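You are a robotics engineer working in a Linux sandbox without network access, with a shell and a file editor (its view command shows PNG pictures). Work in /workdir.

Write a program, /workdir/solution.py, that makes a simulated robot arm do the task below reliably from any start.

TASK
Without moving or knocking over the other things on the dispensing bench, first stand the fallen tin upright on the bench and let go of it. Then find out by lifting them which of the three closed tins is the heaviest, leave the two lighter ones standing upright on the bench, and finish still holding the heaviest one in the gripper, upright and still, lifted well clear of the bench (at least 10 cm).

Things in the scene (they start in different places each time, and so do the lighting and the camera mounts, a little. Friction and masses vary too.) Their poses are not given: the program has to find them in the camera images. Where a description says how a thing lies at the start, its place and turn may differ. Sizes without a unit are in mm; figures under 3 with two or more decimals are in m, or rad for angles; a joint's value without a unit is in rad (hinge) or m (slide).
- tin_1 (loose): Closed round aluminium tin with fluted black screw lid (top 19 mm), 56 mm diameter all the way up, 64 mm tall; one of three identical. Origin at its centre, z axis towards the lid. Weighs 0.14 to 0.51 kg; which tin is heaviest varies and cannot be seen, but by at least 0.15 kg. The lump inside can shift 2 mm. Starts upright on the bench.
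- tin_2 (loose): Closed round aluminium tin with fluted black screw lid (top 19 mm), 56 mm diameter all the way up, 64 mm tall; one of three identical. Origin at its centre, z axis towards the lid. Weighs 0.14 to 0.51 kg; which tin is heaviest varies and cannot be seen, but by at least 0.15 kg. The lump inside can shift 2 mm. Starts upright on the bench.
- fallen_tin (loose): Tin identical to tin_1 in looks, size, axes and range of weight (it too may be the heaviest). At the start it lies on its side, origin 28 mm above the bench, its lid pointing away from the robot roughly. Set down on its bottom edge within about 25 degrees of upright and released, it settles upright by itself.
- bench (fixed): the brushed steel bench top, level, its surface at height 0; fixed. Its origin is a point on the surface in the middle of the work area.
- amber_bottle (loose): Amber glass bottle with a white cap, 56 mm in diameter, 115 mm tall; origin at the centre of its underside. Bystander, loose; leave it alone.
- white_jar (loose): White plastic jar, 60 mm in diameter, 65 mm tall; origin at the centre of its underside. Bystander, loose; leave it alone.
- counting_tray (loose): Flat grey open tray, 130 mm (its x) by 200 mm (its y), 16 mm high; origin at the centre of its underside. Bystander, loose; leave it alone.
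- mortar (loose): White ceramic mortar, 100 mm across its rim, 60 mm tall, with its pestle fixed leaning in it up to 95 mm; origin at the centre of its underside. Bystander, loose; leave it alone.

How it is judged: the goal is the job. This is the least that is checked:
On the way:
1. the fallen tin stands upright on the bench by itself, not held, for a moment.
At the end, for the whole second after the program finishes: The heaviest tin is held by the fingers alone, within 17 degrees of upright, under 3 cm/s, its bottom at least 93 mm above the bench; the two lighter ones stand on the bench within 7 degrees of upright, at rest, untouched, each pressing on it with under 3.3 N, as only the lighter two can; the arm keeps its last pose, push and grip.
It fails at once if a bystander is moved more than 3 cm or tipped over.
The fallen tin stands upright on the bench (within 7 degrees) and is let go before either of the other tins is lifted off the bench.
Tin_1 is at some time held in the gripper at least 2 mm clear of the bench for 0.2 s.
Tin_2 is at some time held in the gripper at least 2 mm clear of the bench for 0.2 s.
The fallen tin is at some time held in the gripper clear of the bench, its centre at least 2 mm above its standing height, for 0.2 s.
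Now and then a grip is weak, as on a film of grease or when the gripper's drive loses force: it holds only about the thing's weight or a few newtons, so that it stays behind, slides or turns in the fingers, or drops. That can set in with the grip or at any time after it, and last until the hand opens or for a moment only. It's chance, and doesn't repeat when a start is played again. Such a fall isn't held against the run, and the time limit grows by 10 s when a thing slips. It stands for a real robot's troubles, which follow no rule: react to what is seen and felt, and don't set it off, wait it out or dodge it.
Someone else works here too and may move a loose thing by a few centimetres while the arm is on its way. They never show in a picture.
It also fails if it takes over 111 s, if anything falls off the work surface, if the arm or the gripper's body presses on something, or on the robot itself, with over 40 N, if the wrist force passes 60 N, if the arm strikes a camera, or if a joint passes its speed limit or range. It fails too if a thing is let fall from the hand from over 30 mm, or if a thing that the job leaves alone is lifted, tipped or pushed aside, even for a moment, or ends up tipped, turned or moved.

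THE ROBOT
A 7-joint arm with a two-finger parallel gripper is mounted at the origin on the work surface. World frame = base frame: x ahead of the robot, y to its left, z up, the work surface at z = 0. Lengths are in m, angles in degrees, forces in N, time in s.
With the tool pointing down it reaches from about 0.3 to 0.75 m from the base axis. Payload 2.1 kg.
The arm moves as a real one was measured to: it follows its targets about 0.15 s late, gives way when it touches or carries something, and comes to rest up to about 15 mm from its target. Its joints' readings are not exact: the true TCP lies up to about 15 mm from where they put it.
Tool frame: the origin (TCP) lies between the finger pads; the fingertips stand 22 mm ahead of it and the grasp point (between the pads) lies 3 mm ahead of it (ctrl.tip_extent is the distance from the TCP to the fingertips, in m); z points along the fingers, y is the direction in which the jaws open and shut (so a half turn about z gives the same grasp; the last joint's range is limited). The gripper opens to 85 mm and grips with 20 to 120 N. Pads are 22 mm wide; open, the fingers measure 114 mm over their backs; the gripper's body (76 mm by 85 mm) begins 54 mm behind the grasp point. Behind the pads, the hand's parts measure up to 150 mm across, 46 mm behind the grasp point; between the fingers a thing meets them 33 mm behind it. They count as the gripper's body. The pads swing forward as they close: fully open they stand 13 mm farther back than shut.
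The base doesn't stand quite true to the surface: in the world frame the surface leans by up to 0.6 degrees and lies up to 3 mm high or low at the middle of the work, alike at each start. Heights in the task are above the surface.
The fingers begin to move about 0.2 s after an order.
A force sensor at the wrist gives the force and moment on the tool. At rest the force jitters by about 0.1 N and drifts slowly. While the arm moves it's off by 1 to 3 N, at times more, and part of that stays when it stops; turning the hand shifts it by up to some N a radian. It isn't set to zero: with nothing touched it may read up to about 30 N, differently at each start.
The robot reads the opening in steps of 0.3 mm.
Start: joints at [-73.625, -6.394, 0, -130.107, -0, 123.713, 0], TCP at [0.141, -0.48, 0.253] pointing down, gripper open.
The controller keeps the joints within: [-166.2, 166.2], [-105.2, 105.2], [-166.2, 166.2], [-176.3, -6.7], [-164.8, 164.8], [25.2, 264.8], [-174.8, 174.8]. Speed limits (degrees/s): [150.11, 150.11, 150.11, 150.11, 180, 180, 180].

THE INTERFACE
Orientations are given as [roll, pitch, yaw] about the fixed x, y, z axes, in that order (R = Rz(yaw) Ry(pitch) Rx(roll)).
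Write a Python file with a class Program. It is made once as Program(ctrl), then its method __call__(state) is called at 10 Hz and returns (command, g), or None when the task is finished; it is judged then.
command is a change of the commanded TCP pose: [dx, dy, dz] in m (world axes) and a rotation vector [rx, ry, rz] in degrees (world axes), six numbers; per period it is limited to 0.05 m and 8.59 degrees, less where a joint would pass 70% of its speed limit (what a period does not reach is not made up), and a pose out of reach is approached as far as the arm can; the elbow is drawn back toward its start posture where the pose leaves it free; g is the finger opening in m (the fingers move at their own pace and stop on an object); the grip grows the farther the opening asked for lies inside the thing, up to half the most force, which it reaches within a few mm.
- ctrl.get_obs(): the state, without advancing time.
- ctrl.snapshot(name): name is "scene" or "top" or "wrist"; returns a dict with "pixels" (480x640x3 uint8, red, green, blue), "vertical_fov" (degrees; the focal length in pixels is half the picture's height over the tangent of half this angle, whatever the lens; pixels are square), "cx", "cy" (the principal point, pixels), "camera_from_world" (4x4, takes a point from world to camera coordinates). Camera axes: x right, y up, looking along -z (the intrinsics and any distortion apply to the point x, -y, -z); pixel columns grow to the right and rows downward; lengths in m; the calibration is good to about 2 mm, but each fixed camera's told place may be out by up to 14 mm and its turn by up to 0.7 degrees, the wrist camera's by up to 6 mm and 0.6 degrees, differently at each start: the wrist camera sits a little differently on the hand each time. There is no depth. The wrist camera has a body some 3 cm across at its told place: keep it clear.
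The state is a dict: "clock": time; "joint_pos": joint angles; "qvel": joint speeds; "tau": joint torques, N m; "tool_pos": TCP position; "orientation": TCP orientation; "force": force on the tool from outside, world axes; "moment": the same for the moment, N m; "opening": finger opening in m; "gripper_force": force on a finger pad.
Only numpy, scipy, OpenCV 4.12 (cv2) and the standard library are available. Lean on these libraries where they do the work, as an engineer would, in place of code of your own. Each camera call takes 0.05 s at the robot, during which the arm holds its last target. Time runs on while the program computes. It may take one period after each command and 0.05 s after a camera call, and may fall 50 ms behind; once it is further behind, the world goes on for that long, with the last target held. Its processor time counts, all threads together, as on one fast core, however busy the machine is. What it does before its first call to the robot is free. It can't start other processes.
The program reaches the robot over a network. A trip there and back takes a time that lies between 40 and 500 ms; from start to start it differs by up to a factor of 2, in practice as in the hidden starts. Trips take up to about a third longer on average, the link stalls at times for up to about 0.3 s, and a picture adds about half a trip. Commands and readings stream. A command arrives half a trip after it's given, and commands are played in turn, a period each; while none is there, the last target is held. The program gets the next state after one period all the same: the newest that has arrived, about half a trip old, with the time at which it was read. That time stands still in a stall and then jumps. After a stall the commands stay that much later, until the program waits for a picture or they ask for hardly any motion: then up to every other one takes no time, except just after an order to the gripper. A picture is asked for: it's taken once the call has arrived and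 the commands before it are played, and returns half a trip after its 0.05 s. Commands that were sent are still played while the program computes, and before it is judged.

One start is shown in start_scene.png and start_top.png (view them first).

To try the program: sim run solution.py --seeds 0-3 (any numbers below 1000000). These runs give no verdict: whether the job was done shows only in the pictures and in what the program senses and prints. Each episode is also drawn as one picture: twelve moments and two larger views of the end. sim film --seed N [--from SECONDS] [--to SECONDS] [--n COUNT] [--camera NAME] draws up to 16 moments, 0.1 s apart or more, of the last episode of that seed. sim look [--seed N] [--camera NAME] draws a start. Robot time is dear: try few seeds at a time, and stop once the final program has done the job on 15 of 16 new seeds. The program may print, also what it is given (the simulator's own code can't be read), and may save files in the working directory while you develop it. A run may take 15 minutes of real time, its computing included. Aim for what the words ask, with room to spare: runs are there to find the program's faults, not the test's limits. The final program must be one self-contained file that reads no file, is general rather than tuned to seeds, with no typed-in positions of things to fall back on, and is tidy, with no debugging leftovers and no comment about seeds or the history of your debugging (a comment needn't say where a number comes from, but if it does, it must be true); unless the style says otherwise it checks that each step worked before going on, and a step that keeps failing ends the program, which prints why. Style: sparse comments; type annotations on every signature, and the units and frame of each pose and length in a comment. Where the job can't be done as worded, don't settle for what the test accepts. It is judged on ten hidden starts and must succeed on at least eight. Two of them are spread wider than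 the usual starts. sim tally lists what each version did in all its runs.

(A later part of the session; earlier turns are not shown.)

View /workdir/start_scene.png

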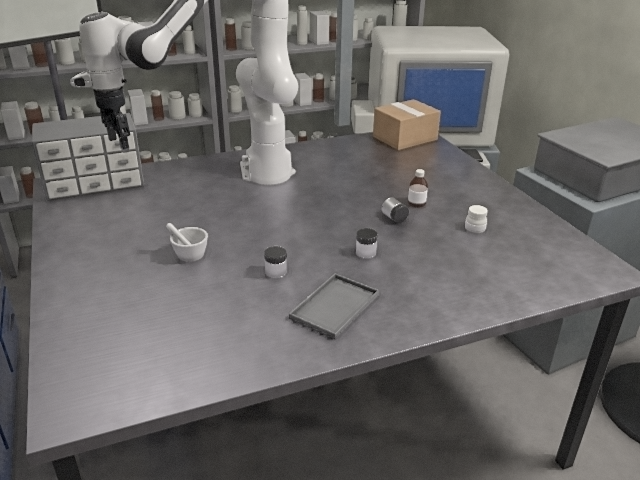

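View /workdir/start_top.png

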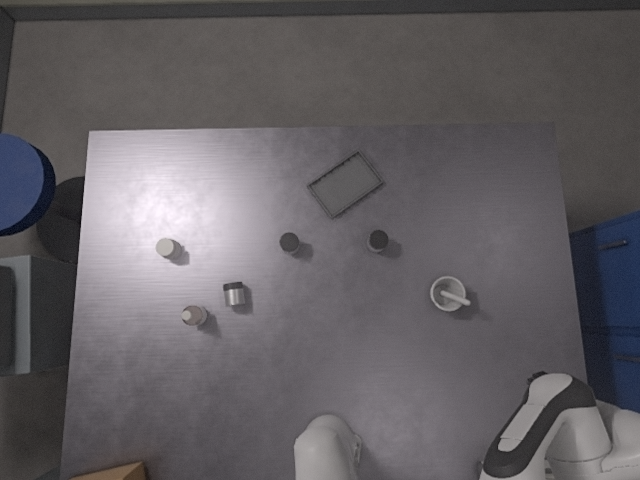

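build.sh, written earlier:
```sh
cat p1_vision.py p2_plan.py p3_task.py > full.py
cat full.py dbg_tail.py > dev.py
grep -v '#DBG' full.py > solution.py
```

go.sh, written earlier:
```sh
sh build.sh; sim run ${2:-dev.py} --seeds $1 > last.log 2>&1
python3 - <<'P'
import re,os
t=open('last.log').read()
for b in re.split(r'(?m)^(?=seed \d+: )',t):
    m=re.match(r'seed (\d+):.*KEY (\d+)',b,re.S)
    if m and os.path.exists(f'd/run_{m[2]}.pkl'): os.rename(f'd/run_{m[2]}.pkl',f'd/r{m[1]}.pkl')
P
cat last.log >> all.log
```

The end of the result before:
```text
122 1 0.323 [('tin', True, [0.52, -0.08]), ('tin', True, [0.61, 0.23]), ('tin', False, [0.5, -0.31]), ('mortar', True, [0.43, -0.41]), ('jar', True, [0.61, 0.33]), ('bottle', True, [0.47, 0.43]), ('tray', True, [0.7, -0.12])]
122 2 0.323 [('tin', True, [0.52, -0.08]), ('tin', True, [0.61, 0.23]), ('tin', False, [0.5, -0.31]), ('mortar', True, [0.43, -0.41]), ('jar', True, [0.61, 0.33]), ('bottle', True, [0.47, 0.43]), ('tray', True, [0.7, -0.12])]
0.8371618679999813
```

```bash
cd /workdir; F='grep -v -e held -e fit -e inhand -e drawn -e printed -e same -e KEY -e miss'; sh go.sh 108,114,122,125; $F last.log | cut -c1-130
(cat dev.py; cat <<'E'

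_ft, _n = find_tin, [0]
def find_tin(view, tin, others, doubt):
    _n[0] += 1
    return None if _n[0] == 1 else _ft(view, tin, others, doubt)
E
) > lost.py; sh go.sh 106 lost.py; $F -e " nb " last.log | cut -c1-130
```

```text
seed 108: ran (58.6 s, 2.12 s of it while the program computed)
  peaks (forces smoothed over 0.04 s; joint_speed as a share of its limit): {'wrist_N': 9.39, 'joint_speed': 0.59}
      hover [ 5. -3.  5.]
      nb jar 0.73 1.0 [ 0.1 -2.6  1.3]
      nb bottle 0.45 0.8 [-0.3 -2.5 -0.5]
      grasp [  9. -30.] 0.085 0.056 0.0163 True
     12.2 s: standing the fallen tin up
      place [0.658 0.176 0.047] [15. 55.]
      touch -3.3 17 6.2 [  14.   46.    0. -126.   -0.  225.    1.]
      hover [  4. -14.  -2.]
      nb jar 0.56 0.97 [-0.1 -3.2 -0.2]
      grasp [14.  0.] 0.085 0.056 0.054 False
     28.9 s: tin 3 weighs 0.27 kg
      touch -0.3 14 0.2 [ 14.  41.  -0. -93.  -0. 133.   1.]
      hover [ 1. -3. -1.]
      hover [-6.  1.  3.]
      nb tin 0.75 0.97 [-5.8  2.4  0.5]
      grasp [8. 0.] 0.085 0.056 0.0529 False
     42.3 s: tin 1 weighs 0.21 kg
      touch -1.6 15 0.3 [ -10.   12.   -1. -144.    0.  155.  -19.]
      hover [ 0. -3. -2.]
      hover [-2. -1. -2.]
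      nb tin 0.7 0.99 [-3.9 -4.3 -1.9]
      grasp [29.  0.] 0.085 0.056 0.0317 False
     55.2 s: tin 2 weighs 0.50 kg
     57.1 s: holding tin 2, the heaviest
seed 114: ran (66.47 s, 2.15 s of it while the program computed)
  peaks (forces smoothed over 0.04 s; joint_speed as a share of its limit): {'wrist_N': 10.58, 'joint_speed': 0.64}
      hover [12.  3.  2.]
      nb tin 0.75 0.93 [3.  2.3 1. ]
      grasp [-20. -40.] 0.085 0.056 0.0107 True
     13.3 s: standing the fallen tin up
      place [0.538 0.175 0.048] [18. 52.]
      touch 5.1 13 1.2 [  25.   38.   -7. -147.   -3.  237.    6.]
      hover [ -0. -15.   9.]
      nb tin 0.66 0.94 [ 8.2 -0.1  4.3]
      hover [-5. -1. -4.]
      nb tin 0.76 0.96 [-5.4 -3.2 -1.8]
      grasp [12.  0.] 0.085 0.056 0.0447 False
     33.8 s: tin 1 weighs 0.17 kg
      touch -1.1 17 0.3 [   3.   27.   -1. -119.    2.  146.  -11.]
      hover [ 0. -3. -2.]
      nb tin 0.79 0.93 [-0.3  1.5 -1.5]
      hover [-0.  5.  1.]
      grasp [14.  0.] 0.085 0.056 0.151 False
     48.3 s: tin 2 weighs 0.21 kg
      touch -0.0 15 0.3 [ -35.   10.   -1. -148.    3.  157.  -53.]
      hover [-2. -3. -0.]
      hover [ 5.  2. -0.]
      nb tin 0.67 0.92 [ 4.6 -0.9  4.9]
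      grasp [17.  0.] 0.085 0.056 0.0465 False
     62.9 s: tin 3 weighs 0.49 kg
     65.0 s: holding tin 3, the heaviest
seed 122: ran (71.8 s, 2.73 s of it while the program computed)
  peaks (forces smoothed over 0.04 s; joint_speed as a share of its limit): {'wrist_N': 9.46, 'joint_speed': 0.56}
      hover [12. -8.  6.]
      nb tin 0.39 0.86 [ 1.2 -5.   0.5]
      nb mortar 0.56 0.77 [ 4.1 -4.3  1.1]
      grasp [  8. -40.] 0.085 0.056 0.0327 True
     11.8 s: standing the fallen tin up
      place [ 0.53  -0.269  0.052] [-27.  50.]
      touch -6.4 20 1.5 [ -29.   38.    3. -142.    2.  229.   -3.]
      hover [ -4. -13.  -5.]
      nb tin 0.59 0.88 [ 1.9  3.9 -1. ]
      nb mortar 0.59 0.85 [-0.1  1.5  3.6]
      grasp [-28.   0.] 0.085 0.056 0.0321 False
     28.8 s: tin 3 weighs 0.18 kg
      touch -2.0 15 0.5 [ -27.   29.   -1. -115.    1.  143.   -2.]
      hover [-2. -3. -1.]
      nb tin 0.4 0.85 [-0.8 -0.2  0.8]
      nb mortar 0.51 0.82 [0.9 1.5 2.7]
      hover [ 6.  2. -2.]
      nb tin 0.49 0.96 [ 4.4 -2.   4.1]
      grasp [-29.   0.] 0.085 0.056 0.0483 False
     41.9 s: tin 1 weighs 0.50 kg
      touch -0.9 16 0.4 [ -10.   21.    1. -129.   -0.  149.   19.]
      hover [-0. -3. -1.]
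      nb tin 0.42 0.95 [0.8 2.2 4.5]
      hover [9. 6. 1.]
      nb jar 0.56 0.96 [ 6.8  4.7 -0.4]
      grasp [-41.   0.] 0.085 0.056 0.0335 False
     55.2 s: tin 2 weighs 0.22 kg
      touch -0.5 15 0.4 [ 18.  38.   1. -98.  -1. 136.  60.]
      hover [ 1. -3.  0.]
      nb jar 0.58 0.92 [ 0.   1.1 -0.7]
      hover [ 0. -1.  1.]
      grasp [-39.   0.] 0.085 0.056 0.042 False
     68.4 s: tin 1 weighs 0.51 kg
     70.4 s: holding tin 1, the heaviest
seed 125: ran (61.92 s, 2.16 s of it while the program computed)
  peaks (forces smoothed over 0.04 s; joint_speed as a share of its limit): {'wrist_N': 10.19, 'joint_speed': 0.55}
      hover [  9. -12.   9.]
      nb tin 0.72 0.85 [ 5.3 -3.  -0.6]
      grasp [ 23. -40.] 0.085 0.056 0.0342 True
     12.8 s: standing the fallen tin up
      place [0.558 0.089 0.049] [ 9. 50.]
      touch -4.1 20 2.0 [  10.   36.   -0. -147.    0.  232.   -1.]
      hover [  5. -15.  -4.]
      nb tin 0.76 0.89 [ 1.2 -3.1 -1.1]
      nb bottle 0.41 0.8 [ 2.  -5.1  1.7]
      grasp [8. 0.] 0.085 0.056 0.0365 False
     30.7 s: tin 3 weighs 0.27 kg
      touch -0.8 15 0.5 [   8.   25.   -0. -122.    0.  146.   -1.]
      hover [ 1. -3. -1.]
      hover [3. 1. 1.]
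      nb tin 0.72 0.83 [ 2.6 -3.6  2.4]
      nb jar 0.44 0.97 [ 4.7 -5.9 -0.3]
      nb bottle 0.58 0.78 [2.2 1.8 2.2]
      grasp [-0.  0.] 0.085 0.056 0.0285 False
     44.1 s: tin 1 weighs 0.20 kg
      touch -2.6 19 0.2 [  19.   37.    1. -101.   -0.  137.   19.]
      hover [ 1. -4.  0.]
      nb tin 0.71 0.87 [0.1 1.  0.8]
      nb jar 0.42 0.89 [-0.4  1.1 -2.2]
      nb bottle 0.54 0.81 [-0.5  1.1 -0.3]
      hover [-6.  2. -3.]
      grasp [-7.  0.] 0.085 0.056 0.0968 False
     58.3 s: tin 2 weighs 0.45 kg
     60.5 s: holding tin 2, the heaviest
4 run
seed 106: ran (65.78 s, 3.07 s of it while the program computed)
  peaks (forces smoothed over 0.04 s; joint_speed as a share of its limit): {'wrist_N': 9.86, 'joint_speed': 0.52}
      4.0 s: the tin is out of sight; surveying the bench
      hover [-4. -6.  5.]
      grasp [-32. -40.] 0.068 0.056 0.0099 True
     17.7 s: standing the fallen tin up
      place [ 0.457 -0.139  0.041] [-93.  49.]
      touch -2.3 14 2.2 [   6.   24.   -4. -134.  -66.  126.  150.]
      hover [-6. -6. -3.]
      grasp [-89.   0.] 0.085 0.056 0.0532 False
     36.6 s: tin 3 weighs 0.23 kg
      touch -0.5 13 0.7 [ -17.   14.   -2. -142.    1.  154.   69.]
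      hover [-1. -4. -1.]
      hover [ 0.  5. -2.]
      grasp [-88.   0.] 0.085 0.056 0.0919 False
     49.4 s: tin 1 weighs 0.14 kg
      touch 0.4 14 0.5 [   1.   26.    1. -120.   -1.  145.   90.]
      hover [ 1. -6.  0.]
      hover [ 6.  5. -2.]
      grasp [-72.   0.] 0.085 0.056 0.0279 False
     62.4 s: tin 2 weighs 0.48 kg
     64.4 s: holding tin 2, the heaviest
1 run
```

```bash
cd /workdir; sh build.sh; wc -l solution.py; awk 'length>125{print FILENAME":"FNR": "length}' solution.py; sed -n '/^# ---- The job/,$p' solution.py
```

```bash
cd /workdir; sed -n '/^# ---- Things on/,/^# ---- The job/p' solution.py
```

```text
1148 solution.py
solution.py:287: 132
solution.py:311: 126
solution.py:333: 133
solution.py:341: 135
solution.py:355: 131
solution.py:375: 131
solution.py:523: 128
solution.py:564: 130
solution.py:611: 131
solution.py:613: 130
solution.py:620: 129
solution.py:669: 131
solution.py:865: 128
solution.py:1148: 128
# ---- The job ----

SLACK, SINK_SHORT = 0.007, 0.003  # m: friction's outward throw, and how far it stops a descent short


class Setback(Exception):
    """A step didn't work; it can be tried again."""


class GiveUp(Exception):
    """The job can't be finished."""


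class Program:
    def __init__(self, ctrl: Any) -> None:
        self.ctrl = ctrl
        self.state: dict = {}
        self.things: list[Thing] = []
        self.stance = np.zeros(5)  # where the commands sent so far lead
        self.pending = np.zeros(6)  # m and rad, world axes: tracking error to make up in the next move
        self.corrected_at = 0.0  # s, time of the last reading used against drift
        self.slack_taken = 0.0  # m, towards the base
        self.opening = OPEN  # m, as ordered
        self.held: Array | None = None  # held tin's pose in the tool frame
        self.grip_view: tuple[View, Array] | None = None  # a picture of the held tin, and its pose in it
        self.mount = np.zeros(3)  # m, camera axes: error of the wrist camera's told place
        self.tool_in_camera = np.eye(4)  # TCP's pose in the wrist camera's told frame
        self.level = 0.0  # m, the bench's height near the hand as the arm measures it
        self.steps = self.run()

    def __call__(self, state: dict) -> tuple[Array, float] | None:
        self.state = state
        try:
            return next(self.steps, None)
        except GiveUp as reason:
            print(f"Giving up: {reason}.")
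            return None

    def say(self, text: str) -> None:
        print(f"{self.state['clock']:5.1f} s: {text}")

    @property
    def tins(self) -> list[Thing]:
        return [thing for thing in self.things if thing.kind == "tin"]

    def others(self, tin: Thing | None) -> list[Thing]:
        return [thing for thing in self.things if thing is not tin]

    def tool(self) -> Array:
        """The TCP's measured pose."""
        return pose(Rotation.from_euler("xyz", self.state["orientation"], degrees=True).as_matrix(), self.state["tool_pos"])

    # Motion

    def send(self, change: Array) -> Steps:
        yield np.r_[change[:3], np.degrees(change[3:])], self.opening

    def drift(self) -> Array:
        """A small level correction (m, rad) that keeps the hand over its stance while it goes up or down."""
        fresh, self.corrected_at = self.state["clock"] > self.corrected_at, self.state["clock"]
        return np.r_[fresh * (0.15 * (self.stance[:2] - self.state["tool_pos"][:2])).clip(-0.001, 0.001), 0, 0, 0, 0]

    def slack(self, climb: float) -> Array:
        """Joint friction throws the hand outwards as it starts to climb (m), and back as it sinks: the step against that."""
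        before, self.slack_taken = self.slack_taken, float(np.clip(self.slack_taken + 0.45 * climb, 0, SLACK))
        return np.r_[(before - self.slack_taken) * self.stance[:2] / np.hypot(*self.stance[:2]), 0, 0, 0, 0]

    def wait(self, periods: int) -> Steps:
        for _ in range(periods):
            yield from self.send(np.zeros(6))

    def settle(self) -> Steps:
        """Wait until fresh readings show the arm at rest."""
        yield from self.wait(3)
        for _ in range(25):
            before = self.state
            yield from self.wait(1)
            elapsed = self.state["clock"] - before["clock"]
            if elapsed > 0 and np.linalg.norm(self.state["tool_pos"] - before["tool_pos"]) < 0.005 * elapsed:
                return

    def read_force(self, count: int) -> Steps:
        """Median upward force (N) over fresh readings."""
        readings = {}
        while len(readings) < count:
            yield from self.wait(1)
            readings[self.state["clock"]] = self.state["force"][2]
        return float(np.median(list(readings.values())))

    def note_error(self, tool: Array) -> None:
        """Have the next move make up how far the resting tool (pose) is from its stance."""
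        self.pending = difference(tool, tool_pose(self.stance))
        if np.linalg.norm(self.pending[3:]) < np.radians(2.5):
            self.pending[3:] = 0

    def move(self, end: Array, speed: float = 0.31, guard: float = 18.0, plumb: bool = False) -> Steps:
        """Go to a stance at a mean speed (m/s); a change of force over guard (N) or a lost tin stops it."""
        start, pending, force = self.stance, self.pending, np.array(self.state["force"])
        length = np.linalg.norm(end[:3] - start[:3]) + np.linalg.norm(pending[:3])
        angle = np.linalg.norm(end[3:] - start[3:]) + np.linalg.norm(pending[3:])
        if length < 0.0005 and angle < 0.005:
            return
        duration = max(length / speed, np.sqrt(6 * length), angle / 1.1, np.sqrt(1.2 * angle), 0.3)
        if angle > 0.2:
            path, _ = follow(np.radians(self.state["joint_pos"]), between(start, end, np.r_[0, 0, np.linspace(0, 1, 13)]))
            duration = max(duration, min(1.5 * 12 * np.max(np.abs(np.diff(path[2:], axis=0)) / JOINT_SPEED), 4.5))
        shares = np.linspace(0, 1, int(np.ceil(duration / PERIOD)) + 1)
        shares = shares ** 2 * (3 - 2 * shares)
        self.pending, pressed = np.zeros(6), set()
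        for stance, part in zip(between(start, end, shares[1:]), np.diff(shares)):
            change = difference(tool_pose(self.stance), tool_pose(stance)) + part * pending
            change += self.slack(change[2])
            self.stance = stance
            yield from self.send(change + self.drift() if plumb else change)
            pressed = pressed | {self.state["clock"]} if np.linalg.norm(self.state["force"] - force) > guard else set()
            # Fingers that tighten on a tin give a jolt of one reading.
            if len(pressed) > (self.held is not None):
                yield from self.recoil()
                raise Setback("the hand met something")
            self.check_grip()

    def recoil(self) -> Steps:
        """Take the target back to just above where the hand is."""
        back = self.state["tool_pos"] + 0.005 * Z - self.stance[:3]
        self.stance = self.stance + np.r_[back, 0, 0]
        for _ in range(2):
            yield from self.send(np.r_[back / 2, 0, 0, 0])

    def check_grip(self) -> None:
        if self.held is not None and self.state["opening"] < 2 * TIN_RADIUS - 0.008:
            self.held = None
            raise Setback("the tin dropped out of the fingers")

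    def travel(self, end: Array, ignore: Thing | None, margin: float, floor: float) -> Steps:
        points = hand_points(OPEN)[::2]
        if self.held is not None:
            points = np.vstack([points, tin_points(self.held)])
        for stance in plan_route(self.stance, end, points, blocks(self.others(ignore)), margin, floor):
            yield from self.move(stance)

    def set_fingers(self, opening: float) -> Steps:
        """Order an opening (m) and wait until the fingers have got there or stand on the tin."""
        self.opening = opening
        for _ in range(25):
            before = self.state
            yield from self.wait(1)
            gap = self.state["opening"]
            pressing = opening == SQUEEZE and self.state["gripper_force"] > 1 and abs(gap - before["opening"]) < 0.0005
            if abs(gap - opening) < 0.002 or pressing and self.state["clock"] > before["clock"]:
                return

    # Seeing

    def picture(self) -> tuple[View, Array]:
        """A wrist picture with the hand masked, and the TCP's pose at that moment."""
        shot = self.ctrl.snapshot("wrist")
        self.state = self.ctrl.get_obs()
        view = View(shot, 3.0, self.mount)
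        tool = np.linalg.inv(shot["camera_from_world"]) @ self.tool_in_camera
        for part in hand_parts(round(float(np.clip(self.state["opening"], 0, OPEN)), 3)):
            view.hide(transform(tool, part))
        return view, tool

    def calibrate(self) -> None:
        """Correct the wrist camera's told place by where it shows the open pads."""
        shot = self.ctrl.snapshot("wrist")
        view, tool, pads = View(shot, 2.0), self.tool(), pad_edges()
        self.tool_in_camera = shot["camera_from_world"] @ tool
        _, seen = view.search(pads, [tool], np.vstack([level_grid(0.01, 0.001) + h * Z for h in np.linspace(-0.006, 0.006, 7)]))
        share, seen = view.refine(pads, seen, 0.004 * np.eye(6)[:3], (5, 3))
        if share > 0.6:
            self.mount = view.camera[:3, :3].T @ (tool - seen)[:3, 3]
        else:
            self.say("the pads weren't seen clearly; using the wrist camera's told place")

    def take_stock(self, one_fallen: bool) -> list[Thing]:
        """Survey the bench with the fixed cameras; the three tins come first in the list."""
        for _ in range(3):
            things = survey(*(View(self.ctrl.snapshot(name), 1.0) for name in ("top", "scene")), one_fallen)
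            if sum(thing.kind == "tin" for thing in things) == 3:
                return sorted(things, key=lambda thing: thing.kind != "tin")
        raise GiveUp("the three tins weren't found")

    def seek(self, tin: Thing) -> Steps:
        """Move out of the fixed cameras' way and find a lost tin with them."""
        self.say("the tin is out of sight; surveying the bench")
        side = np.copysign(np.radians(70), self.stance[1])
        yield from self.move(raised(self.stance, 0.05))
        yield from self.move(np.r_[0.45 * np.cos(side), 0.45 * np.sin(side), 0.28, side, 0])
        yield from self.settle()
        self.note_error(self.tool())
        found = self.take_stock(one_fallen=False)[:3]
        known = [other for other in self.tins if other is not tin]
        _, matched = linear_sum_assignment([[distance(old.position, new.position) for new in found] for old in known])
        tin.frame = next(new.frame for index, new in enumerate(found) if index not in matched)

    def look_around(self, view: View, tin: Thing, offset: Array) -> None:
        """Update the tin's neighbours; offset (m, world) is how far the tin was from its expected place."""
        first = not any(thing.seen_close for thing in self.things)
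        tin.seen_close, offsets = True, []
        for thing in self.others(tin):
            if thing.kind == "tray" or distance(thing.position, tin.position) > 0.3:
                continue
            model, guess = MODELS[thing.kind], shifted(thing.frame, offset * (0.5 if first else 0))
            guess[2, 3] = self.level + (0 if thing.kind != "tin" else TIN_HALF if thing.upright else TIN_RADIUS)
            outline = view.project(transform(guess, view.outline(model, guess)[0]))
            if view.sample(view.hidden, outline[None], cv2.INTER_NEAREST).mean() > 0.45:
                continue
            score, frame = view.search(model, [guess], level_grid(0.054, 0.003))
            share, frame = view.refine(model, frame, np.diag([0.004, 0.004, 0.002, 0, 0, 0])[:3], (6, 3))
            taken = [other for other in self.others(thing) if other.seen_close]
            if score > 0.33 and share > 0.65 and all(distance(frame[:3, 3], other.position) > 0.05 for other in taken):
                offsets.append((frame - thing.frame)[:3, 3])
                thing.frame, thing.seen_close = frame, True
        if first:
            common = offsets[0] if len(offsets) == 1 else np.median([*offsets, offset], axis=0)
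            for thing in self.others(tin):
                if not thing.seen_close:
                    thing.frame = shifted(thing.frame, common)

    def look_at(self, tin: Thing, doubt: float | None = None) -> Steps:
        """Measure the tin with the wrist camera; returns how far (m, world) it was from its expected place."""
        yield from self.wait(4 if doubt else 3)
        view, tool = self.picture()
        self.note_error(tool)
        frame = find_tin(view, tin, self.others(tin), doubt)
        if frame is None:
            raise Setback("the tin isn't where it was")
        offset, tin.frame = (frame - tin.frame)[:3, 3], frame
        self.level = tin.position[2] - (TIN_HALF if tin.upright else TIN_RADIUS)
        if not doubt:
            self.look_around(view, tin, offset)
        return offset

    def look_in_hand(self, settling: bool = False) -> tuple[bool, Array]:
        """Measure the held tin anew; returns whether it has stayed put in the fingers, and the TCP's pose."""
        view, tool = self.picture()
        self.check_grip()
        if not settling and self.grip_view and lid_unmoved(self.grip_view[0], view, self.grip_view[1]):
            return True, tool
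        seen = find_held(view, tool, self.held, settling)
        if seen is None:
            self.grip_view = (view, tool @ self.held) if settling else self.grip_view
            return False, tool
        self.grip_view = view, tool @ seen
        slide, swing = tool[:3, :3] @ (seen - self.held)[:3, 3], np.linalg.norm((seen - self.held)[:3, 2])
        self.held = seen
        return bool(slide[2] > -0.004 and np.linalg.norm(slide) < 0.007 and swing < np.radians(6)), tool

    def hover(self, tin: Thing) -> Steps:
        """Go above the tin and see how it stands or lies; a lost one is sought with the fixed cameras."""
        for last_try in (False, True):
            grasp = plan_grasp(tin, blocks(self.others(tin)), self.stance[3])
            yaw = grasp.stance[3] if grasp else heading_of(tin.position)
            ahead = np.array([np.cos(yaw), np.sin(yaw), 0])
            near = [(thing.position - tin.position) @ ahead for thing in self.things
                    if thing.kind != "tray" and distance(thing.position, tin.position) < 0.16]
            place = tin.position + np.clip((min(near) + max(near)) / 2 + 0.03, 0.02, 0.09) * ahead
            radius = np.hypot(*place[:2])
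            place = np.r_[place[:2] * np.clip(radius, 0.34, 0.73) / radius, self.level + 0.17]
            if distance(place, self.stance) > 0.12:
                yield from self.move(np.r_[self.stance[:2], max(self.stance[2], self.level + 0.15), self.stance[3:]])
            yield from self.travel(stance_at(place, yaw, 0), None, 0.025, self.level + 0.03)
            try:
                yield from self.look_at(tin)
                return
            except Setback:
                if last_try:
                    raise
            yield from self.seek(tin)

    # Handling

    def choose_grasp(self, tin: Thing) -> Grasp:
        grasp = plan_grasp(tin, blocks(self.others(tin)), self.stance[3])
        if grasp is None:
            raise Setback("no grasp is in reach and clear of the other things")
        return grasp

    def pick(self, tin: Thing) -> Steps:
        """Close the fingers on the tin; returns the grasp and the upward force (N) of the empty hand."""
        for _ in range(3):
            grasp, planned_for = self.choose_grasp(tin), tin.frame
            self.opening = grasp.opening
            yield from self.travel(raised(grasp.stance, 0.05), None, 0.022, self.level + 0.03)
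            offset = yield from self.look_at(tin, 0.005)
            if np.linalg.norm(offset[:2]) < 0.01 and np.linalg.norm((tin.frame - planned_for)[:3, 2]) < np.radians(5):
                break
            self.say("the tin has moved")
        else:
            raise Setback("the tin keeps moving")
        target = grasp.stance + np.r_[offset, 0, 0]
        if abs((offset + self.pending[:3]) @ self.tool()[:3, 1]) > 0.003:
            yield from self.move(raised(target, 0.05))
        else:
            self.pending[:2] *= 0.5
        self.pending[2] -= SINK_SHORT
        yield from self.move(target, speed=0.04, guard=8, plumb=True)
        offset = yield from self.look_at(tin, 0.0015)
        miss = offset + self.pending[:3]
        if np.linalg.norm(miss) > 0.015:
            raise Setback("the tin isn't between the pads")
        if np.any(np.abs(miss @ self.tool()[:3, :3]) > [0.005, 0.0035, 0.005]):
            yield from self.move(target + np.r_[offset, 0, 0], guard=8)
            yield from self.settle()
        self.pending = np.zeros(6)
        empty = yield from self.read_force(2)
        yield from self.set_fingers(SQUEEZE)
        if abs(self.state["opening"] - grasp.width) > 0.005:
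            raise Setback("the fingers didn't close on the tin")
        self.held = np.linalg.inv(self.tool()) @ tin.frame
        self.held[1, 3] = 0
        self.look_in_hand(settling=True)
        return grasp, empty

    def set_down(self, tin: Thing, gap: float) -> Steps:
        """Lower the held tin, about gap (m) above the bench, until it is felt to touch, and let go."""
        hanging, lowered, pending = self.state["force"][2], 0.0, self.pending * [1, 1, 0, 1, 1, 1]
        while lowered < max(gap, 0) + 0.03:
            self.check_grip()
            step = float(np.clip(0.5 * (gap + 0.003 - lowered), 0.0018, 0.007))
            if self.state["force"][2] > hanging + (3.5 if step < 0.002 else 6):
                break
            lowered, self.stance, pending = lowered + step, raised(self.stance, -step), 0.7 * pending
            yield from self.send(np.r_[-step * Z, 0, 0, 0] + self.slack(-step) + pending * 0.3 / 0.7)
        self.pending = np.zeros(6)
        self.stance = raised(self.stance, 2 * step)
        yield from self.send(np.r_[2 * step * Z, 0, 0, 0])
        frame = self.tool() @ self.held
        if frame[2, 2] > 0.8:
            tin.frame = pose(np.eye(3), np.r_[frame[:2, 3], self.level + TIN_HALF])
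        else:
            tin.frame = pose(lying(heading_of(frame[:3, 2])), np.r_[frame[:2, 3], self.level + TIN_RADIUS])
        self.held = None
        yield from self.release(tin)

    def release(self, tin: Thing) -> Steps:
        obstacles = blocks(self.others(tin))
        opening = next((w for w in (OPEN, 0.076) if hand_clearance(self.stance, w, obstacles) > 0.012), 0.068)
        yield from self.set_fingers(max(opening, min(self.state["opening"] + 0.01, OPEN)))
        if self.state["opening"] < self.opening - 0.004:
            raise GiveUp("the fingers don't open")
        yield from self.move(raised(self.stance, max(self.level + 0.15 - self.stance[2], 0)), speed=0.13)

    def height_held(self, tool: Array) -> float:
        """Height (m) of the held tin's lowest point above the bench."""
        return float(tin_points(tool @ self.held)[:, 2].min() - self.level)

    def stand_up(self, tin: Thing) -> Steps:
        """Stand a fallen tin up; if it is too far or hemmed in for that, first lay it in the open."""
        grasp, empty = yield from self.pick(tin)
        yield from self.move(raised(self.stance, 0.04), speed=0.05, plumb=True)
        yield from self.wait(3)
        steady, tool = self.look_in_hand()
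        if not steady:
            raise Setback("the tin slipped as it was lifted")
        self.note_error(tool)
        tin.seems_heavy = empty - self.state["force"][2] > HEAVY
        stand, obstacles = grasp.can_stand, blocks(self.others(tin))
        for _ in range(2):
            stand = stand and tilt_for(self.held, True) is not None
            place = plan_placing(self.stance, self.held, stand, self.level, obstacles)
            if place is None:
                raise Setback("there is no free place for the tin")
            self.say("standing the fallen tin up" if stand else "laying the fallen tin where it can be stood up")
            yield from self.travel(raised(place, 0.035), tin, 0.035, self.level + 0.025)
            yield from self.wait(3)
            steady, tool = self.look_in_hand()
            self.note_error(tool)
            if steady:
                break
            self.say("the tin slipped on the way")
            tin.frame = pose(tin.frame[:3, :3], np.r_[(tool @ self.held)[:2, 3], tin.position[2]])
        yield from self.set_down(tin, self.height_held(tool))

    def weigh(self, tin: Thing) -> Steps:
        """Lift and weigh an upright tin, and keep it if it is the heaviest; returns whether it is kept."""
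        _, empty = yield from self.pick(tin)
        yield from self.move(raised(self.stance, 0.03), speed=0.04, plumb=True)
        yield from self.wait(5)
        weight = empty - (yield from self.read_force(5))
        steady, tool = self.look_in_hand()
        if not steady or self.height_held(tool) < 0.008 or weight < 0.6:
            raise Setback("the tin slipped as it was lifted")
        tin.weights.append(weight)
        self.say(f"tin {self.tins.index(tin) + 1} weighs {weight / 9.81:.2f} kg")
        if self.doubtful() or self.next_tin() is not tin:
            yield from self.set_down(tin, self.height_held(tool))
            yield from self.look_at(tin)
            return False
        yield from self.move(raised(self.stance, 0.13 - self.height_held(tool)), speed=0.09)
        yield from self.settle()
        steady, tool = self.look_in_hand()
        if not steady or self.height_held(tool) < 0.11 or (tool @ self.held)[2, 2] < np.cos(np.radians(9)):
            raise Setback("the tin slipped as it was raised")
        if self.state["gripper_force"] < 20:
            raise Setback("the grip is too weak to keep holding the tin")
        return True

    def recover(self, tin: Thing) -> Steps:
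        """Get back to an open, empty hand above the bench, setting down a tin that is still held."""
        yield from self.settle()
        if self.held is not None:
            _, tool = self.look_in_hand()
            yield from self.set_down(tin, self.height_held(tool))
            return
        if self.opening == SQUEEZE:
            tin.frame = shifted(tin.frame, (self.state["tool_pos"] - tin.position) * [1, 1, 0])
        yield from self.release(tin)

    # Deciding

    def by_weight(self) -> list[Thing]:
        return sorted(self.tins, key=lambda tin: -np.median(tin.weights))

    def doubtful(self) -> list[Thing]:
        """The tins that still need weighing: those never weighed, or once more if the result is unclear."""
        if not all(tin.weights for tin in self.tins):
            return [tin for tin in self.tins if not tin.weights]
        order = self.by_weight()
        first, second = (np.median(tin.weights) for tin in order[:2])
        suspects = order if first < HEAVY - 0.2 else order[:2] if first - second < 0.8 else []
        return [tin for tin in suspects if len(tin.weights) < 2]

    def next_tin(self) -> Thing:
        """A fallen tin comes first. One that seems heavy is weighed last, so that it needn't be put back."""
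        due = [tin for tin in self.tins if not tin.upright] or self.doubtful() or self.by_weight()[:1]
        return min(due, key=lambda tin: (tin.seems_heavy, distance(tin.position, self.stance)))

    def run(self) -> Steps:
        self.stance = stance_at(self.state["tool_pos"], np.radians(self.state["orientation"][2]), 0)
        self.calibrate()
        self.things = self.take_stock(one_fallen=True)
        setbacks, turns, tin, shaken = 0, 0, self.next_tin(), False
        while setbacks < 7 and turns < 6:
            try:
                if shaken:
                    yield from self.recover(tin)
                    shaken = False
                yield from self.hover(tin)
                if not tin.upright:
                    turns += 1
                    yield from self.stand_up(tin)
                    continue
                if tin is self.next_tin() and (yield from self.weigh(tin)):
                    self.say(f"holding tin {self.tins.index(tin) + 1}, the heaviest")
                    return
                tin = self.next_tin()
            except Setback as reason:
                self.say(str(reason))
                setbacks, shaken, last = setbacks + 1, True, reason
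        raise GiveUp(f"too many setbacks, the last being that {last}" if setbacks >= 7 else "the fallen tin won't stay upright")
```

```text
# ---- Things on the bench ----

@dataclass(eq=False)
class Thing:
    kind: str
    frame: Array  # pose; a tin's origin is its centre, the others' the centre of their underside
    weights: list[float] = field(default_factory=list)  # N
    seems_heavy: bool = False
    seen_close: bool = False
    pestle_found: bool = False

    @property
    def position(self) -> Array:
        return self.frame[:3, 3]

    @property
    def upright(self) -> bool:
        return bool(self.frame[2, 2] > 0.9)


def colours(view: View, frame: Array, points: Array) -> Array:
    return view.sample(view.colour, view.project(transform(frame, points))[None])[0].astype(float)


def oddness(view: View, thing: Thing) -> float:
    """How badly (0 to 1) the shades seen from above suit the thing."""
    disc = np.vstack([0.008 * spokes(6), 0.017 * spokes(12)])
    if thing.kind == "bottle":
        glass, bench = (np.median(np.log((c[:, 0] + 5) / (c[:, 1] + 5))) for c in
                        (colours(view, thing.frame, 0.018 * spokes(12) + 0.052 * Z), colours(view, thing.frame, 0.08 * spokes(12))))
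        return float(np.clip((0.09 - glass + bench) / 0.07, 0, 1))
    if thing.kind == "mortar":
        return float(np.clip((100 - np.median(colours(view, thing.frame, 0.047 * spokes(24) + 0.06 * Z))) / 30, 0, 1))
    if thing.kind == "jar":
        lid = colours(view, thing.frame, disc + 0.065 * Z).mean(axis=1)
        return float(np.clip(max((105 - lid.mean()) / 30, (lid.std() - 4) / 10), 0, 1))
    bench = np.median(colours(view, shifted(np.eye(4), thing.position * [1, 1, 0]), 0.065 * spokes(16)))
    if thing.upright:
        lid = colours(view, thing.frame, disc + TIN_HALF * Z).mean(axis=1)
        fault = (lid.std() - 4) / 8
    else:
        crest = TIN_RADIUS * spokes(36)[15:22]
        lid, body = (colours(view, thing.frame, crest + h * Z) for h in (0.022, -0.008))
        fault = (lid.mean() / (body.mean() + 1) - 0.65) / 0.25
    return float(np.clip(max(fault, (lid.mean() / (bench + 1) - 0.55) / 0.4), 0, 1))


def candidates(view: View) -> list[tuple[float, Thing]]:
    """The best match of every round kind of thing in each patch of the bench that shows edges."""
    tile, standing = 0.08, [np.eye(3)]
    busy = cv2.blur(np.linalg.norm(view.direction, axis=2), (17, 17))
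    cells = level_grid(tile / 2, 0.004)
    forms = [("tin", standing, TIN_HALF), ("jar", standing, 0.0), ("bottle", standing, 0.0), ("mortar", standing, 0.0)]
    forms += [("tin", [lying(a) for a in sector], TIN_RADIUS) for sector in np.radians(np.arange(-40, 320, 20)).reshape(3, 6)]
    found = []
    for centre in (np.array([x, y, 0]) for x in np.arange(0.22, 0.87, tile) for y in np.arange(-0.6, 0.61, tile)):
        offsets = cells[view.sample(busy, view.project(centre + cells + 0.04 * Z)[None])[0] > 0.25]
        for kind, rotations, height in forms if len(offsets) else []:
            score, frame = view.search(MODELS[kind], [pose(r, centre + height * Z) for r in rotations], offsets)
            if score > 0.22:
                frames = [frame] if len(rotations) == 1 else swung(frame, 10, 5)
                score, frame = view.search(MODELS[kind], frames, level_grid(0.0045, 0.0015))
                found.append((score, Thing(kind, frame)))
    return found


def best_set(rated: Sequence[tuple[float, Thing]], one_fallen: bool) -> list[Thing]:
    """The three tins and the round bystanders that together score highest without overlapping."""
    places = np.array([thing.position[:2] for _, thing in rated])
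    radii = np.array([0.045 if thing.kind == "mortar" else 0.025 for _, thing in rated])
    apart = np.linalg.norm(places[:, None] - places, axis=2) > radii[:, None] + radii
    roles = [("tin", up) for up in ((True, True, False) if one_fallen else (None,) * 3)]
    sets: dict[frozenset[int], float] = {frozenset(): 0.0}
    for kind, upright in roles + [("mortar", True), ("jar", True), ("bottle", True)]:
        suited = [i for i, (_, thing) in enumerate(rated) if thing.kind == kind and upright in (None, thing.upright)]
        grown = {chosen | {i}: total + rated[i][0] for chosen, total in sets.items() for i in suited if apart[i, list(chosen)].all()}
        sets = dict(Counter(grown or sets).most_common(100))
    return [rated[i][1] for i in sorted(next(iter(sets)))]


def find_pestle(mortar: Thing, top: View, side: View, offset: Array) -> None:
    """Turn the mortar's pose to its pestle; offset (m, world) takes the top camera's places to the scene camera's."""
    _, from_side = side.search(MODELS["mortar"], [mortar.frame], offset + level_grid(0.015, 0.0015))
    scores = sum(np.array([view.scores(MODELS["pestle"], turned, level_grid(0.0025, 0.0025)).max() for turned in swung(frame, 180, 5)])
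                 for view, frame in ((top, mortar.frame), (side, from_side)))
    mortar.frame, mortar.pestle_found = swung(mortar.frame, 180, 5)[scores.argmax()], bool(scores.max() > 0.95)


def survey(top: View, side: View, one_fallen: bool) -> list[Thing]:
    """Find the tins and the bystanders in the top camera's picture, with the scene camera's second opinion."""
    _, tray = top.search(MODELS["tray"], swung(pose(np.eye(3), [0.6, 0, 0]), 84, 8), level_grid(0.33, 0.007))
    _, tray = top.search(MODELS["tray"], swung(tray, 6, 2), level_grid(0.008, 0.002))
    top.hide(transform(tray, MODELS["tray"][:, :3]))
    rated = [(score - 0.35 * oddness(top, thing), thing) for score, thing in candidates(top)]
    rated = sorted((entry for entry in rated if entry[0] > 0.15), key=lambda entry: -entry[0])
    offsets = level_grid(0.075, 0.003)
    offset = offsets[np.argmax(sum(side.scores(MODELS[t.kind], t.frame, offsets) for _, t in rated[:8]))]
    rated = [(score + 0.7 * side.search(MODELS[t.kind], [t.frame], offset + level_grid(0.012, 0.003))[0], t) for score, t in rated]
    things = best_set(rated, one_fallen)
    for thing in things:
        if thing.kind == "mortar":
            find_pestle(thing, top, side, offset)
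    return things + [Thing("tray", tray)]


def fit_tin(view: View, frames: Sequence[Array], offsets: Array, play: float) -> tuple[float, Array]:
    """Quality (0 for no tin) and pose of the best fit; play (m) is how far it may stray from a coarse match."""
    _, frame = view.search(MODELS["tin"], frames, offsets)
    upright = frame[2, 2] > 0.9
    sight = (view.eye - frame[:3, 3]) / np.linalg.norm(view.eye - frame[:3, 3])
    nearby = np.vstack([level_grid(play / 2, play / 8) + depth * sight for depth in np.linspace(-play, play, 5)])
    _, frame = view.search(MODELS["tin"], [frame] if upright else swung(frame, 300 * play, 150 * play), nearby)
    share, frame = view.refine(MODELS["tin"], frame, play * np.diag([0.5, 0.5, 0.5, 1, 1, 8]), (6, 4, 3))
    score = view.scores(MODELS["tin"], frame, np.zeros((1, 3)))[0]
    frame = pose(np.eye(3) if upright else lying(heading_of(frame[:3, 2])), frame[:3, 3])
    lid = np.median(colours(view, frame, 0.02 * spokes(12) + 0.025 * Z))
    bench = np.median(colours(view, pose(np.eye(3), frame[:3, 3]), 0.04 * spokes(12) + 0.025 * Z))
    plausible = share > 0.45 and share + score > 0.8 and lid < max(115, 0.8 * bench) and abs(frame[2, 3] - frames[0][2, 3]) < 0.028
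    return (share + score if plausible else 0.0), frame


def find_tin(view: View, tin: Thing, others: Sequence[Thing], doubt: float | None) -> Array | None:
    """The tin's pose in a wrist picture, or None.

    doubt (m) is how far off its known pose may be if nothing has disturbed it; None if it may lie any way round.
    """
    offsets = level_grid(0.05 if doubt else 0.09, 0.014 * np.linalg.norm(view.eye - tin.position))
    for other in others:
        if other.kind != "tray" and distance(other.position, tin.position) > 0.04:
            offsets = offsets[np.linalg.norm((tin.position + offsets - other.position)[:, :2], axis=1) > 0.04]
    if doubt:
        quality, frame = fit_tin(view, [tin.frame], level_grid(doubt, doubt / 4), doubt)
        fits = [(quality and quality + 0.3, frame),
                fit_tin(view, [tin.frame] if tin.upright else swung(tin.frame, 40, 8), offsets, 0.005)]
    else:
        floor = tin.position - Z * (TIN_HALF if tin.upright else TIN_RADIUS)
        fallen = swung(pose(lying(0), floor + TIN_RADIUS * Z), 180, 12)
        groups = [[pose(np.eye(3), floor + TIN_HALF * Z)], fallen[:10], fallen[10:20], fallen[20:30]]
        fits = [fit_tin(view, frames, offsets, 0.012) for frames in groups]
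    quality, frame = max(fits, key=lambda fit: fit[0])
    return frame if quality > (0 if doubt else 1) else None


def lid_unmoved(before: View, after: View, frame: Array) -> bool:
    """Whether the clear edges of the held tin's lid (its pose in the earlier picture) are on the same pixels."""
    points, normals, signed = before.outline(HELD_TIN, frame)
    pixels = before.project(transform(frame, points))
    (old, old_strength), (new, new_strength) = (view.probe(pixels, normals, signed, 6) for view in (before, after))
    clear = signed & (old_strength > 0.03) & (new_strength >= 0)
    same = (np.abs(new - old) <= 2) & (new_strength > 0.3 * old_strength)
    return bool(clear.sum() >= 10 and same[clear].mean() > 0.75)


def find_held(view: View, tool: Array, expected: Array, settling: bool) -> Array | None:
    """The held tin's pose in the tool frame, allowing for a slide or a turn between the pads.

    Little of it shows there, so the least change that explains the picture is preferred.
    """
    before, (across, jaws, ahead) = tool @ expected, tool[:3, :3].T
    freedom = np.array([np.r_[0.002 * across, 0, 0, 0], np.r_[0.001 * jaws, 0, 0, 0], np.r_[0.001 * ahead, 0, 0, 0],
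                        np.r_[0, 0, 0, 0.006 * jaws]])
    plane = level_grid(0.036, 0.0015)[:, :2] @ np.array([across, ahead])
    stages = [(0.0, [0], plane[np.linalg.norm(plane, axis=1) < (0.005 if settling else 0.001)])]
    if not settling:
        stages += [(0.02, [0], -np.outer(np.arange(0.002, 0.038, 0.001), Z)),
                   (0.07, range(-90, 91, 6), plane[plane[:, 2] < 0.006])]
    fits = []
    for handicap, degrees, offsets in stages:
        frames = [moved(before, np.r_[0, 0, 0, jaws * np.radians(a)]) for a in degrees]
        _, frame = view.search(HELD_TIN, frames, offsets, 90)
        share, frame = view.refine(HELD_TIN, frame, freedom, (6, 4))
        score = view.scores(HELD_TIN, frame, np.zeros((1, 3)), 90)[0]
        if share > 0.4:
            fits.append((score - handicap - 3 * np.linalg.norm((frame - before)[:3, 3]), share, frame))
        if handicap and any(value > 0.12 and part > 0.6 for value, part, _ in fits):
            break
    return np.linalg.inv(tool) @ max(fits, key=lambda fit: fit[0])[2] if fits else None


# ---- The hand and the arm. A stance is [x, y, z, yaw, tilt]: the TCP (m, world frame), the tool's
# turn about the vertical, and the fingers' swing from straight down towards the yaw's direction. ----

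JOINT_LOW = np.radians([-166.2, -105.2, -166.2, -176.3, -164.8, 25.2, -174.8])
JOINT_HIGH = np.radians([166.2, 105.2, 166.2, -6.7, 164.8, 264.8, 174.8])
JOINT_SPEED = 0.62 * np.radians([150, 150, 150, 150, 180, 180, 180])  # rad/s, the most that is planned for
LINKS = [pose(turn(X * np.radians(twist)), [a, 0, 0]) @ pose(np.eye(3), d * Z) for a, d, twist in  # m, m, degrees
         [(0, 0.333, 0), (0, 0, -90), (0, 0.316, 90), (0.0825, 0, 90), (-0.0825, 0.384, -90), (0, 0, 90), (0.088, 0, 90)]]
TOOL_LENGTH = 0.2584  # m, from the last joint's frame to the TCP
GRIP_DEPTH = 0.009  # m, a held tin's centre ahead of the TCP


def tool_pose(stance: Array) -> Array:
    cy, sy, ct, st = np.cos(stance[3]), np.sin(stance[3]), np.cos(stance[4]), np.sin(stance[4])
    return pose(np.array([[cy * ct, sy, cy * st], [sy * ct, -cy, sy * st], [st, 0, -ct]]), stance[:3])


def raised(stance: Array, height: float) -> Array:
    return stance + np.r_[0, 0, height, 0, 0]


def wrapped(angle: float) -> float:
    return (angle + np.pi) % (2 * np.pi) - np.pi


def stance_at(position: Array, yaw: float, tilt: float) -> Array:
    """The stance, its yaw counted from the arm's own direction so that the last joint doesn't wind up."""
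    return np.r_[position, heading_of(position) + wrapped(yaw - heading_of(position)), tilt]


def between(start: Array, end: Array, shares: Array) -> Array:
    """Stances along the way, sweeping around the base."""
    a, b = (np.r_[np.hypot(s[0], s[1]), heading_of(s), s[2:]] for s in (start, end))
    polar = a + np.outer(shares, b - a)
    return np.c_[polar[:, 0] * np.cos(polar[:, 1]), polar[:, 0] * np.sin(polar[:, 1]), polar[:, 2:]]


def loft(front: Sequence[float], back: Sequence[float]) -> Array:
    """Points over a solid between two rectangles, each (z, least y, most y, half x) in m, tool frame."""
    count = 2 + int(abs(front[0] - back[0]) / 0.015)
    return np.array([[x, y, z] for z, low, high, half in np.linspace(front, back, count)
                     for x in np.linspace(-half, half, 2 + int(half / 0.013))
                     for y in np.linspace(low, high, 2 + int((high - low) / 0.025))])


@cache
def hand_parts(opening: float) -> list[Array]:
    """Convex parts of the fingers and the palm (m, tool frame)."""
    pad, knuckle = opening / 2, opening / 2 + 0.0257
    joint = np.sqrt(0.0666 ** 2 - (knuckle - 0.0132) ** 2) - 0.0796
    tip = joint + 0.051
    finger = [loft((tip, pad, pad + 0.009, 0.0115), (tip - 0.038, pad, pad + 0.009, 0.0115)),
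              loft((tip - 0.01, pad + 0.006, pad + 0.0145, 0.008), (tip - 0.036, pad + 0.006, pad + 0.0145, 0.011)),
              loft((tip - 0.034, pad + 0.004, pad + 0.018, 0.014), (joint + 0.003, pad + 0.008, knuckle + 0.007, 0.014)),
              loft((joint + 0.004, knuckle - 0.014, knuckle + 0.006, 0.02), (-0.074, 0.006, 0.035, 0.02)),
              loft((joint + 0.003, knuckle - 0.02, knuckle + 0.007, 0.014), (-0.095, 0.03, 0.071, 0.014))]
    palm = loft((-0.064, -0.043, 0.043, 0.021), (-0.09, -0.043, 0.043, 0.038))
    return finger + [part * [1, -1, 1] for part in finger] + [palm]


@cache
def hand_points(opening: float) -> Array:
    """The fingers, the gripper's body, the flange and the camera (m, tool frame)."""
    camera = loft((-0.1, -0.01, 0.05, 0.02), (-0.145, -0.01, 0.05, 0.02)) - 0.069 * X
    body = loft((-0.051, -0.043, 0.043, 0.038), (-0.09, -0.043, 0.043, 0.038))
    flange = [radius * spokes(12) - depth * Z for radius, depth in ((0.045, 0.12), (0.05, 0.15), (0.055, 0.19))]
    return np.vstack([*hand_parts(opening), camera, body, *flange])


def tin_points(frame: Array) -> Array:
    return transform(frame, np.vstack([TIN_RADIUS * spokes(16) + h * Z for h in (-TIN_HALF, 0, TIN_HALF)]))


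def blocks(things: Sequence[Thing]) -> Array:
    """Rounded blocks that cover the things: x, y, turn, half length, half width, radius, top (m, rad, world)."""
    rows = []
    for thing in things:
        x, y, z = thing.position
        angle, doubt = heading_of(thing.frame[:3, 0]), 0.0 if thing.seen_close else 0.006
        if thing.kind == "tray":
            shapes = [(0, 0.065, 0.1, 0.003, 0.016)]
        elif thing.kind == "jar":
            shapes = [(0, 0, 0, 0.03, 0.045), (0, 0, 0, 0.027, 0.065)]
        elif thing.kind == "bottle":
            shapes = [(0, 0, 0, 0.028, 0.08), (0, 0, 0, 0.022, 0.095), (0, 0, 0, 0.014, 0.115)]
        elif thing.kind == "mortar":
            shapes = [(0, 0, 0, 0.051, 0.06), (0.03, 0.016, 0, 0.013, 0.097) if thing.pestle_found else (0, 0, 0, 0.057, 0.097)]
        elif thing.upright:
            shapes = [(0, 0, 0, TIN_RADIUS, TIN_HALF)]
        else:
            angle, shapes = heading_of(thing.frame[:3, 2]), [(0, TIN_HALF, TIN_RADIUS, 0, TIN_RADIUS)]
        rows += [(x + along * np.cos(angle), y + along * np.sin(angle), angle, length, width, radius + doubt, z + top)
                 for along, length, width, radius, top in shapes]
    return np.array(rows)


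def clearance(points: Array, obstacles: Array) -> float:
    """Least distance (m) from the points to the blocks; negative inside one."""
    x, y, angle, length, width, radius, top = obstacles.T
    dx, dy = points[:, :1] - x, points[:, 1:2] - y
    u = np.abs(dx * np.cos(angle) + dy * np.sin(angle)) - length
    v = np.abs(dy * np.cos(angle) - dx * np.sin(angle)) - width
    aside, above = np.hypot(u.clip(0), v.clip(0)) - radius, points[:, 2:] - top
    return float((np.hypot(aside.clip(0), above.clip(0)) + np.maximum(aside, above).clip(max=0)).min())


def hand_clearance(stance: Array, opening: float, obstacles: Array) -> float:
    return clearance(transform(tool_pose(stance), hand_points(opening)), obstacles)


def joint_frames(joints: Array) -> Array:
    frames, frame = [], np.eye(4)
    for link, c, s in zip(LINKS, np.cos(joints), np.sin(joints)):
        frame = frame @ link @ np.array([[c, -s, 0, 0], [s, c, 0, 0], [0, 0, 1, 0], [0, 0, 0, 1]])
        frames.append(frame)
    return np.array(frames)


def follow(joints: Array, stances: Array) -> tuple[Array, float]:
    """Predicted joint angles (rad) at each of the closely spaced stances, and the error left at the last."""
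    path = []
    for stance in np.repeat(stances, 2, axis=0):
        frames = joint_frames(joints)
        tool = shifted(frames[-1], frames[-1, :3, 2] * TOOL_LENGTH)
        error = difference(tool, tool_pose(stance))
        jacobian = np.vstack([np.cross(frames[:, :3, 2], tool[:3, 3] - frames[:, :3, 3]).T, frames[:, :3, 2].T])
        elbow = -0.05 * joints[2] * np.eye(7)[2]
        joints = joints + elbow + jacobian.T @ np.linalg.solve(jacobian @ jacobian.T + 1e-4 * np.eye(6), error - jacobian @ elbow)
        path.append(joints)
    return np.array(path[1::2]), float(np.linalg.norm(error))


def reachable(stance: Array, obstacles: Array) -> bool:
    """Whether the arm takes the stance well inside its limits, with its wrist clear of everything."""
    azimuth = heading_of(stance)
    start = np.array([0.52 * np.cos(azimuth), 0.52 * np.sin(azimuth), 0.07, stance[3], 0])
    path, error = follow(np.array([azimuth, 0.25, 0, -2.2, 0, 2.45, azimuth - stance[3]]),
                         between(start, stance, np.minimum(np.arange(9) / 7, 1)))
    joints, wrist = path[-1], joint_frames(path[-1])[5, :3, 3]
    spare = np.radians([12, 12, 12, 5, 12, 12, 15]), np.radians([12, 12, 12, 32, 12, 25, 15])
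    return bool(error < 0.004 and np.all(joints > JOINT_LOW + spare[0]) and np.all(joints < JOINT_HIGH - spare[1])
                and np.hypot(*wrist[:2]) > 0.21 and wrist[2] > 0.11 and clearance(wrist[None], obstacles) > 0.11)


@dataclass
class Grasp:
    stance: Array
    opening: float  # m, on the way in
    width: float  # m, between the pads when holding
    room: float  # m, between the hand and its nearest neighbour
    can_stand: bool = False


STEEPEST = np.radians(55)  # most tilt of the hand at the bench
LEAN_ALLOWED = np.radians(10.5)  # most lean of a tin that is set down to stand


def plan_grasp(tin: Thing, obstacles: Array, yaw_now: float) -> Grasp | None:
    """The best reachable grasp: much room, and for a fallen tin tilted far enough to stand it up."""
    options = []  # cost (m of room), stance, opening, width, can_stand
    if tin.upright:
        for swing, rise, opening in product(np.radians(np.arange(-100, 101, 10)), (0, 0.008), (OPEN, 0.072)):
            stance = stance_at(tin.position + (GRIP_DEPTH + rise) * Z, heading_of(tin.position) + swing, 0)
            cost = 0.002 * abs(swing) + 0.7 * rise + 0.9 * (OPEN - opening)
            options.append((cost, stance, opening, 2 * TIN_RADIUS, False))
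    else:
        axis, heading = tin.frame[:3, 2], heading_of(tin.frame[:3, 2])
        for degrees, flip, slide, opening in product((45, 40, 35, 30, 25, 12, 0, -15, -30), (0, 1), (0, 0.009, -0.009),
                                                     (OPEN, 0.076, 0.068)):
            tilt = np.radians(degrees)
            place = tin.position + slide * axis + GRIP_DEPTH * (np.sin(tilt) * axis + np.cos(tilt) * Z)
            can_stand = np.pi / 2 - tilt <= STEEPEST + LEAN_ALLOWED
            cost = 0.0002 * abs(degrees - 40) if can_stand else 0.016 + 0.0001 * abs(degrees)
            options.append((cost + 0.4 * abs(slide) + 0.45 * (OPEN - opening) + 0.002 * flip,
                            stance_at(place, heading + flip * np.pi, tilt if flip else -tilt), opening, 2 * TIN_RADIUS, can_stand))
        for side in (-1, 1):
            options.append((0.024, stance_at(tin.position + 0.003 * Z, heading + side * np.pi / 2, 0), OPEN, 2 * TIN_HALF, False))
    ranked = []
    for cost, stance, opening, width, can_stand in options:
        room = hand_clearance(stance, opening, obstacles)
        if room > 0.001:
            straight_wrist = stance[4] > 0.15 and abs(stance[3] - heading_of(stance)) < 1
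            cost += 0.003 * abs(stance[3] - yaw_now) + 0.008 * straight_wrist
            ranked.append((cost + 1.5 * max(0.008 - room, 0) - min(room, 0.028), Grasp(stance, opening, width, room, can_stand)))
    refused = set()
    for _, grasp in sorted(ranked, key=lambda entry: entry[0]):
        if tuple(grasp.stance[3:].round(2)) not in refused and reachable(grasp.stance, obstacles):
            return grasp
        refused.add(tuple(grasp.stance[3:].round(2)))
    return None


def resting(spot: Array, yaw: float, tilt: float, held: Array, level: float) -> Array:
    """The stance that puts the held tin (pose in the tool frame) on the bench at the spot (m, world)."""
    tin = tool_pose(np.r_[0, 0, 0, yaw, tilt]) @ held
    return stance_at(np.r_[spot[:2] - tin[:2, 3], level - tin_points(tin)[:, 2].min()], yaw, tilt)


def tilt_for(held: Array, stand: bool) -> float | None:
    """The hand's tilt that has the held tin upright, or else level; None if it can't be stood up."""
    upright = wrapped(np.arctan2(held[0, 2], -held[2, 2]))
    if stand:
        return float(np.clip(upright, -STEEPEST, STEEPEST)) if abs(upright) < STEEPEST + LEAN_ALLOWED + 0.06 else None
    if abs(held[1, 2]) > 0.7:
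        return 0.0
    return float(np.clip(upright - np.copysign(np.pi / 2, upright), -STEEPEST, STEEPEST))


def plan_placing(now: Array, held: Array, stand: bool, level: float, obstacles: Array) -> Array | None:
    """A stance that sets the held tin down nearby in the open, upright or lying ready for a tilted grasp."""
    tilt, ranked = tilt_for(held, stand), []
    # An outward swing is made in the arm's own plane and well out, or else to the side: clear of the wrist's singularity.
    if tilt > 0.3:
        choices = [(r, 0) for r in (0.57, 0.6, 0.63, 0.66, 0.69)] + list(product((0.48, 0.54, 0.6), (-90, -75, 75, 90)))
    else:
        choices = list(product(np.arange(0.38, 0.55, 0.04), range(-135, 136, 15)))
    for (radius, degrees), azimuth in product(choices, np.radians(np.arange(-42, 43, 3 if tilt > 0.3 else 6))):
        spot, swing = radius * np.array([np.cos(azimuth), np.sin(azimuth), 0]), np.radians(degrees)
        free = clearance((spot + level * Z)[None], obstacles) - TIN_RADIUS
        if free > 0.03:
            cost = distance(spot, now) + 0.05 * abs(azimuth + swing - now[3]) + (0.18 if tilt > 0.3 else 0.03) * abs(swing)
            ranked.append((cost + 5 * max(0.08 - free, 0), spot, azimuth + swing))
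    ranked.sort(key=lambda entry: entry[0])
    for needed in (0.045, 0.02):
        for _, spot, yaw in ranked[:500]:
            stance = resting(spot, yaw, tilt, held, level)
            stances = [stance]
            if not stand:
                heading = heading_of((tool_pose(stance) @ held)[:3, 2])
                if abs(wrapped(heading - heading_of(spot))) > np.radians(110):
                    continue
                stances.append(stance_at(spot + (level + 0.035) * Z, heading, np.radians(-40)))
            if all(hand_clearance(s, OPEN, obstacles) > needed for s in stances) and all(reachable(s, obstacles) for s in stances):
                return stance
    return None


def plan_route(start: Array, end: Array, points: Array, obstacles: Array, margin: float, floor: float) -> list[Array]:
    """Up, across and down, as low as keeps the points (m, tool frame) margin (m) from things and above floor (m)."""
    route = [start, end]
    # Swinging outwards straightens the wrist, where turning as well would whip its joints round.
    outward = max(route, key=lambda s: s[4])
    turning = abs(end[3] - heading_of(end) - start[3] + heading_of(start)) > 0.08
    if turning and outward[4] > 0.3 and min(start[4], end[4]) < 0.1:
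        route.insert(1, np.r_[outward[:2], (start[2] + end[2]) / 2, outward[3], 0])
    ends = [(s, max(0.8 * clearance(transform(tool_pose(s), points), obstacles), 0.002)) for s in (start, end)]

    def is_free(stance: Array) -> bool:
        """Close to an end that is itself tight, less room must do."""
        needed = min(margin, *(room + 0.3 * np.linalg.norm((stance - s) * [1, 1, 1, 0.1, 0.1]) for s, room in ends))
        placed = transform(tool_pose(stance), points)
        return bool(placed[:, 2].min() > floor and clearance(placed, obstacles) > needed)

    for height in [-1.0, *np.arange(max(start[2], end[2]), 0.3, 0.02)]:
        corners = [np.r_[s[:2], max(s[2], height), s[3:]] for s in route]
        if all(is_free(s) for a, b in pairwise(corners) for s in between(a, b, np.linspace(0, 1, 16))):
            break
    return [*corners, end]


# ---- The job ----
```

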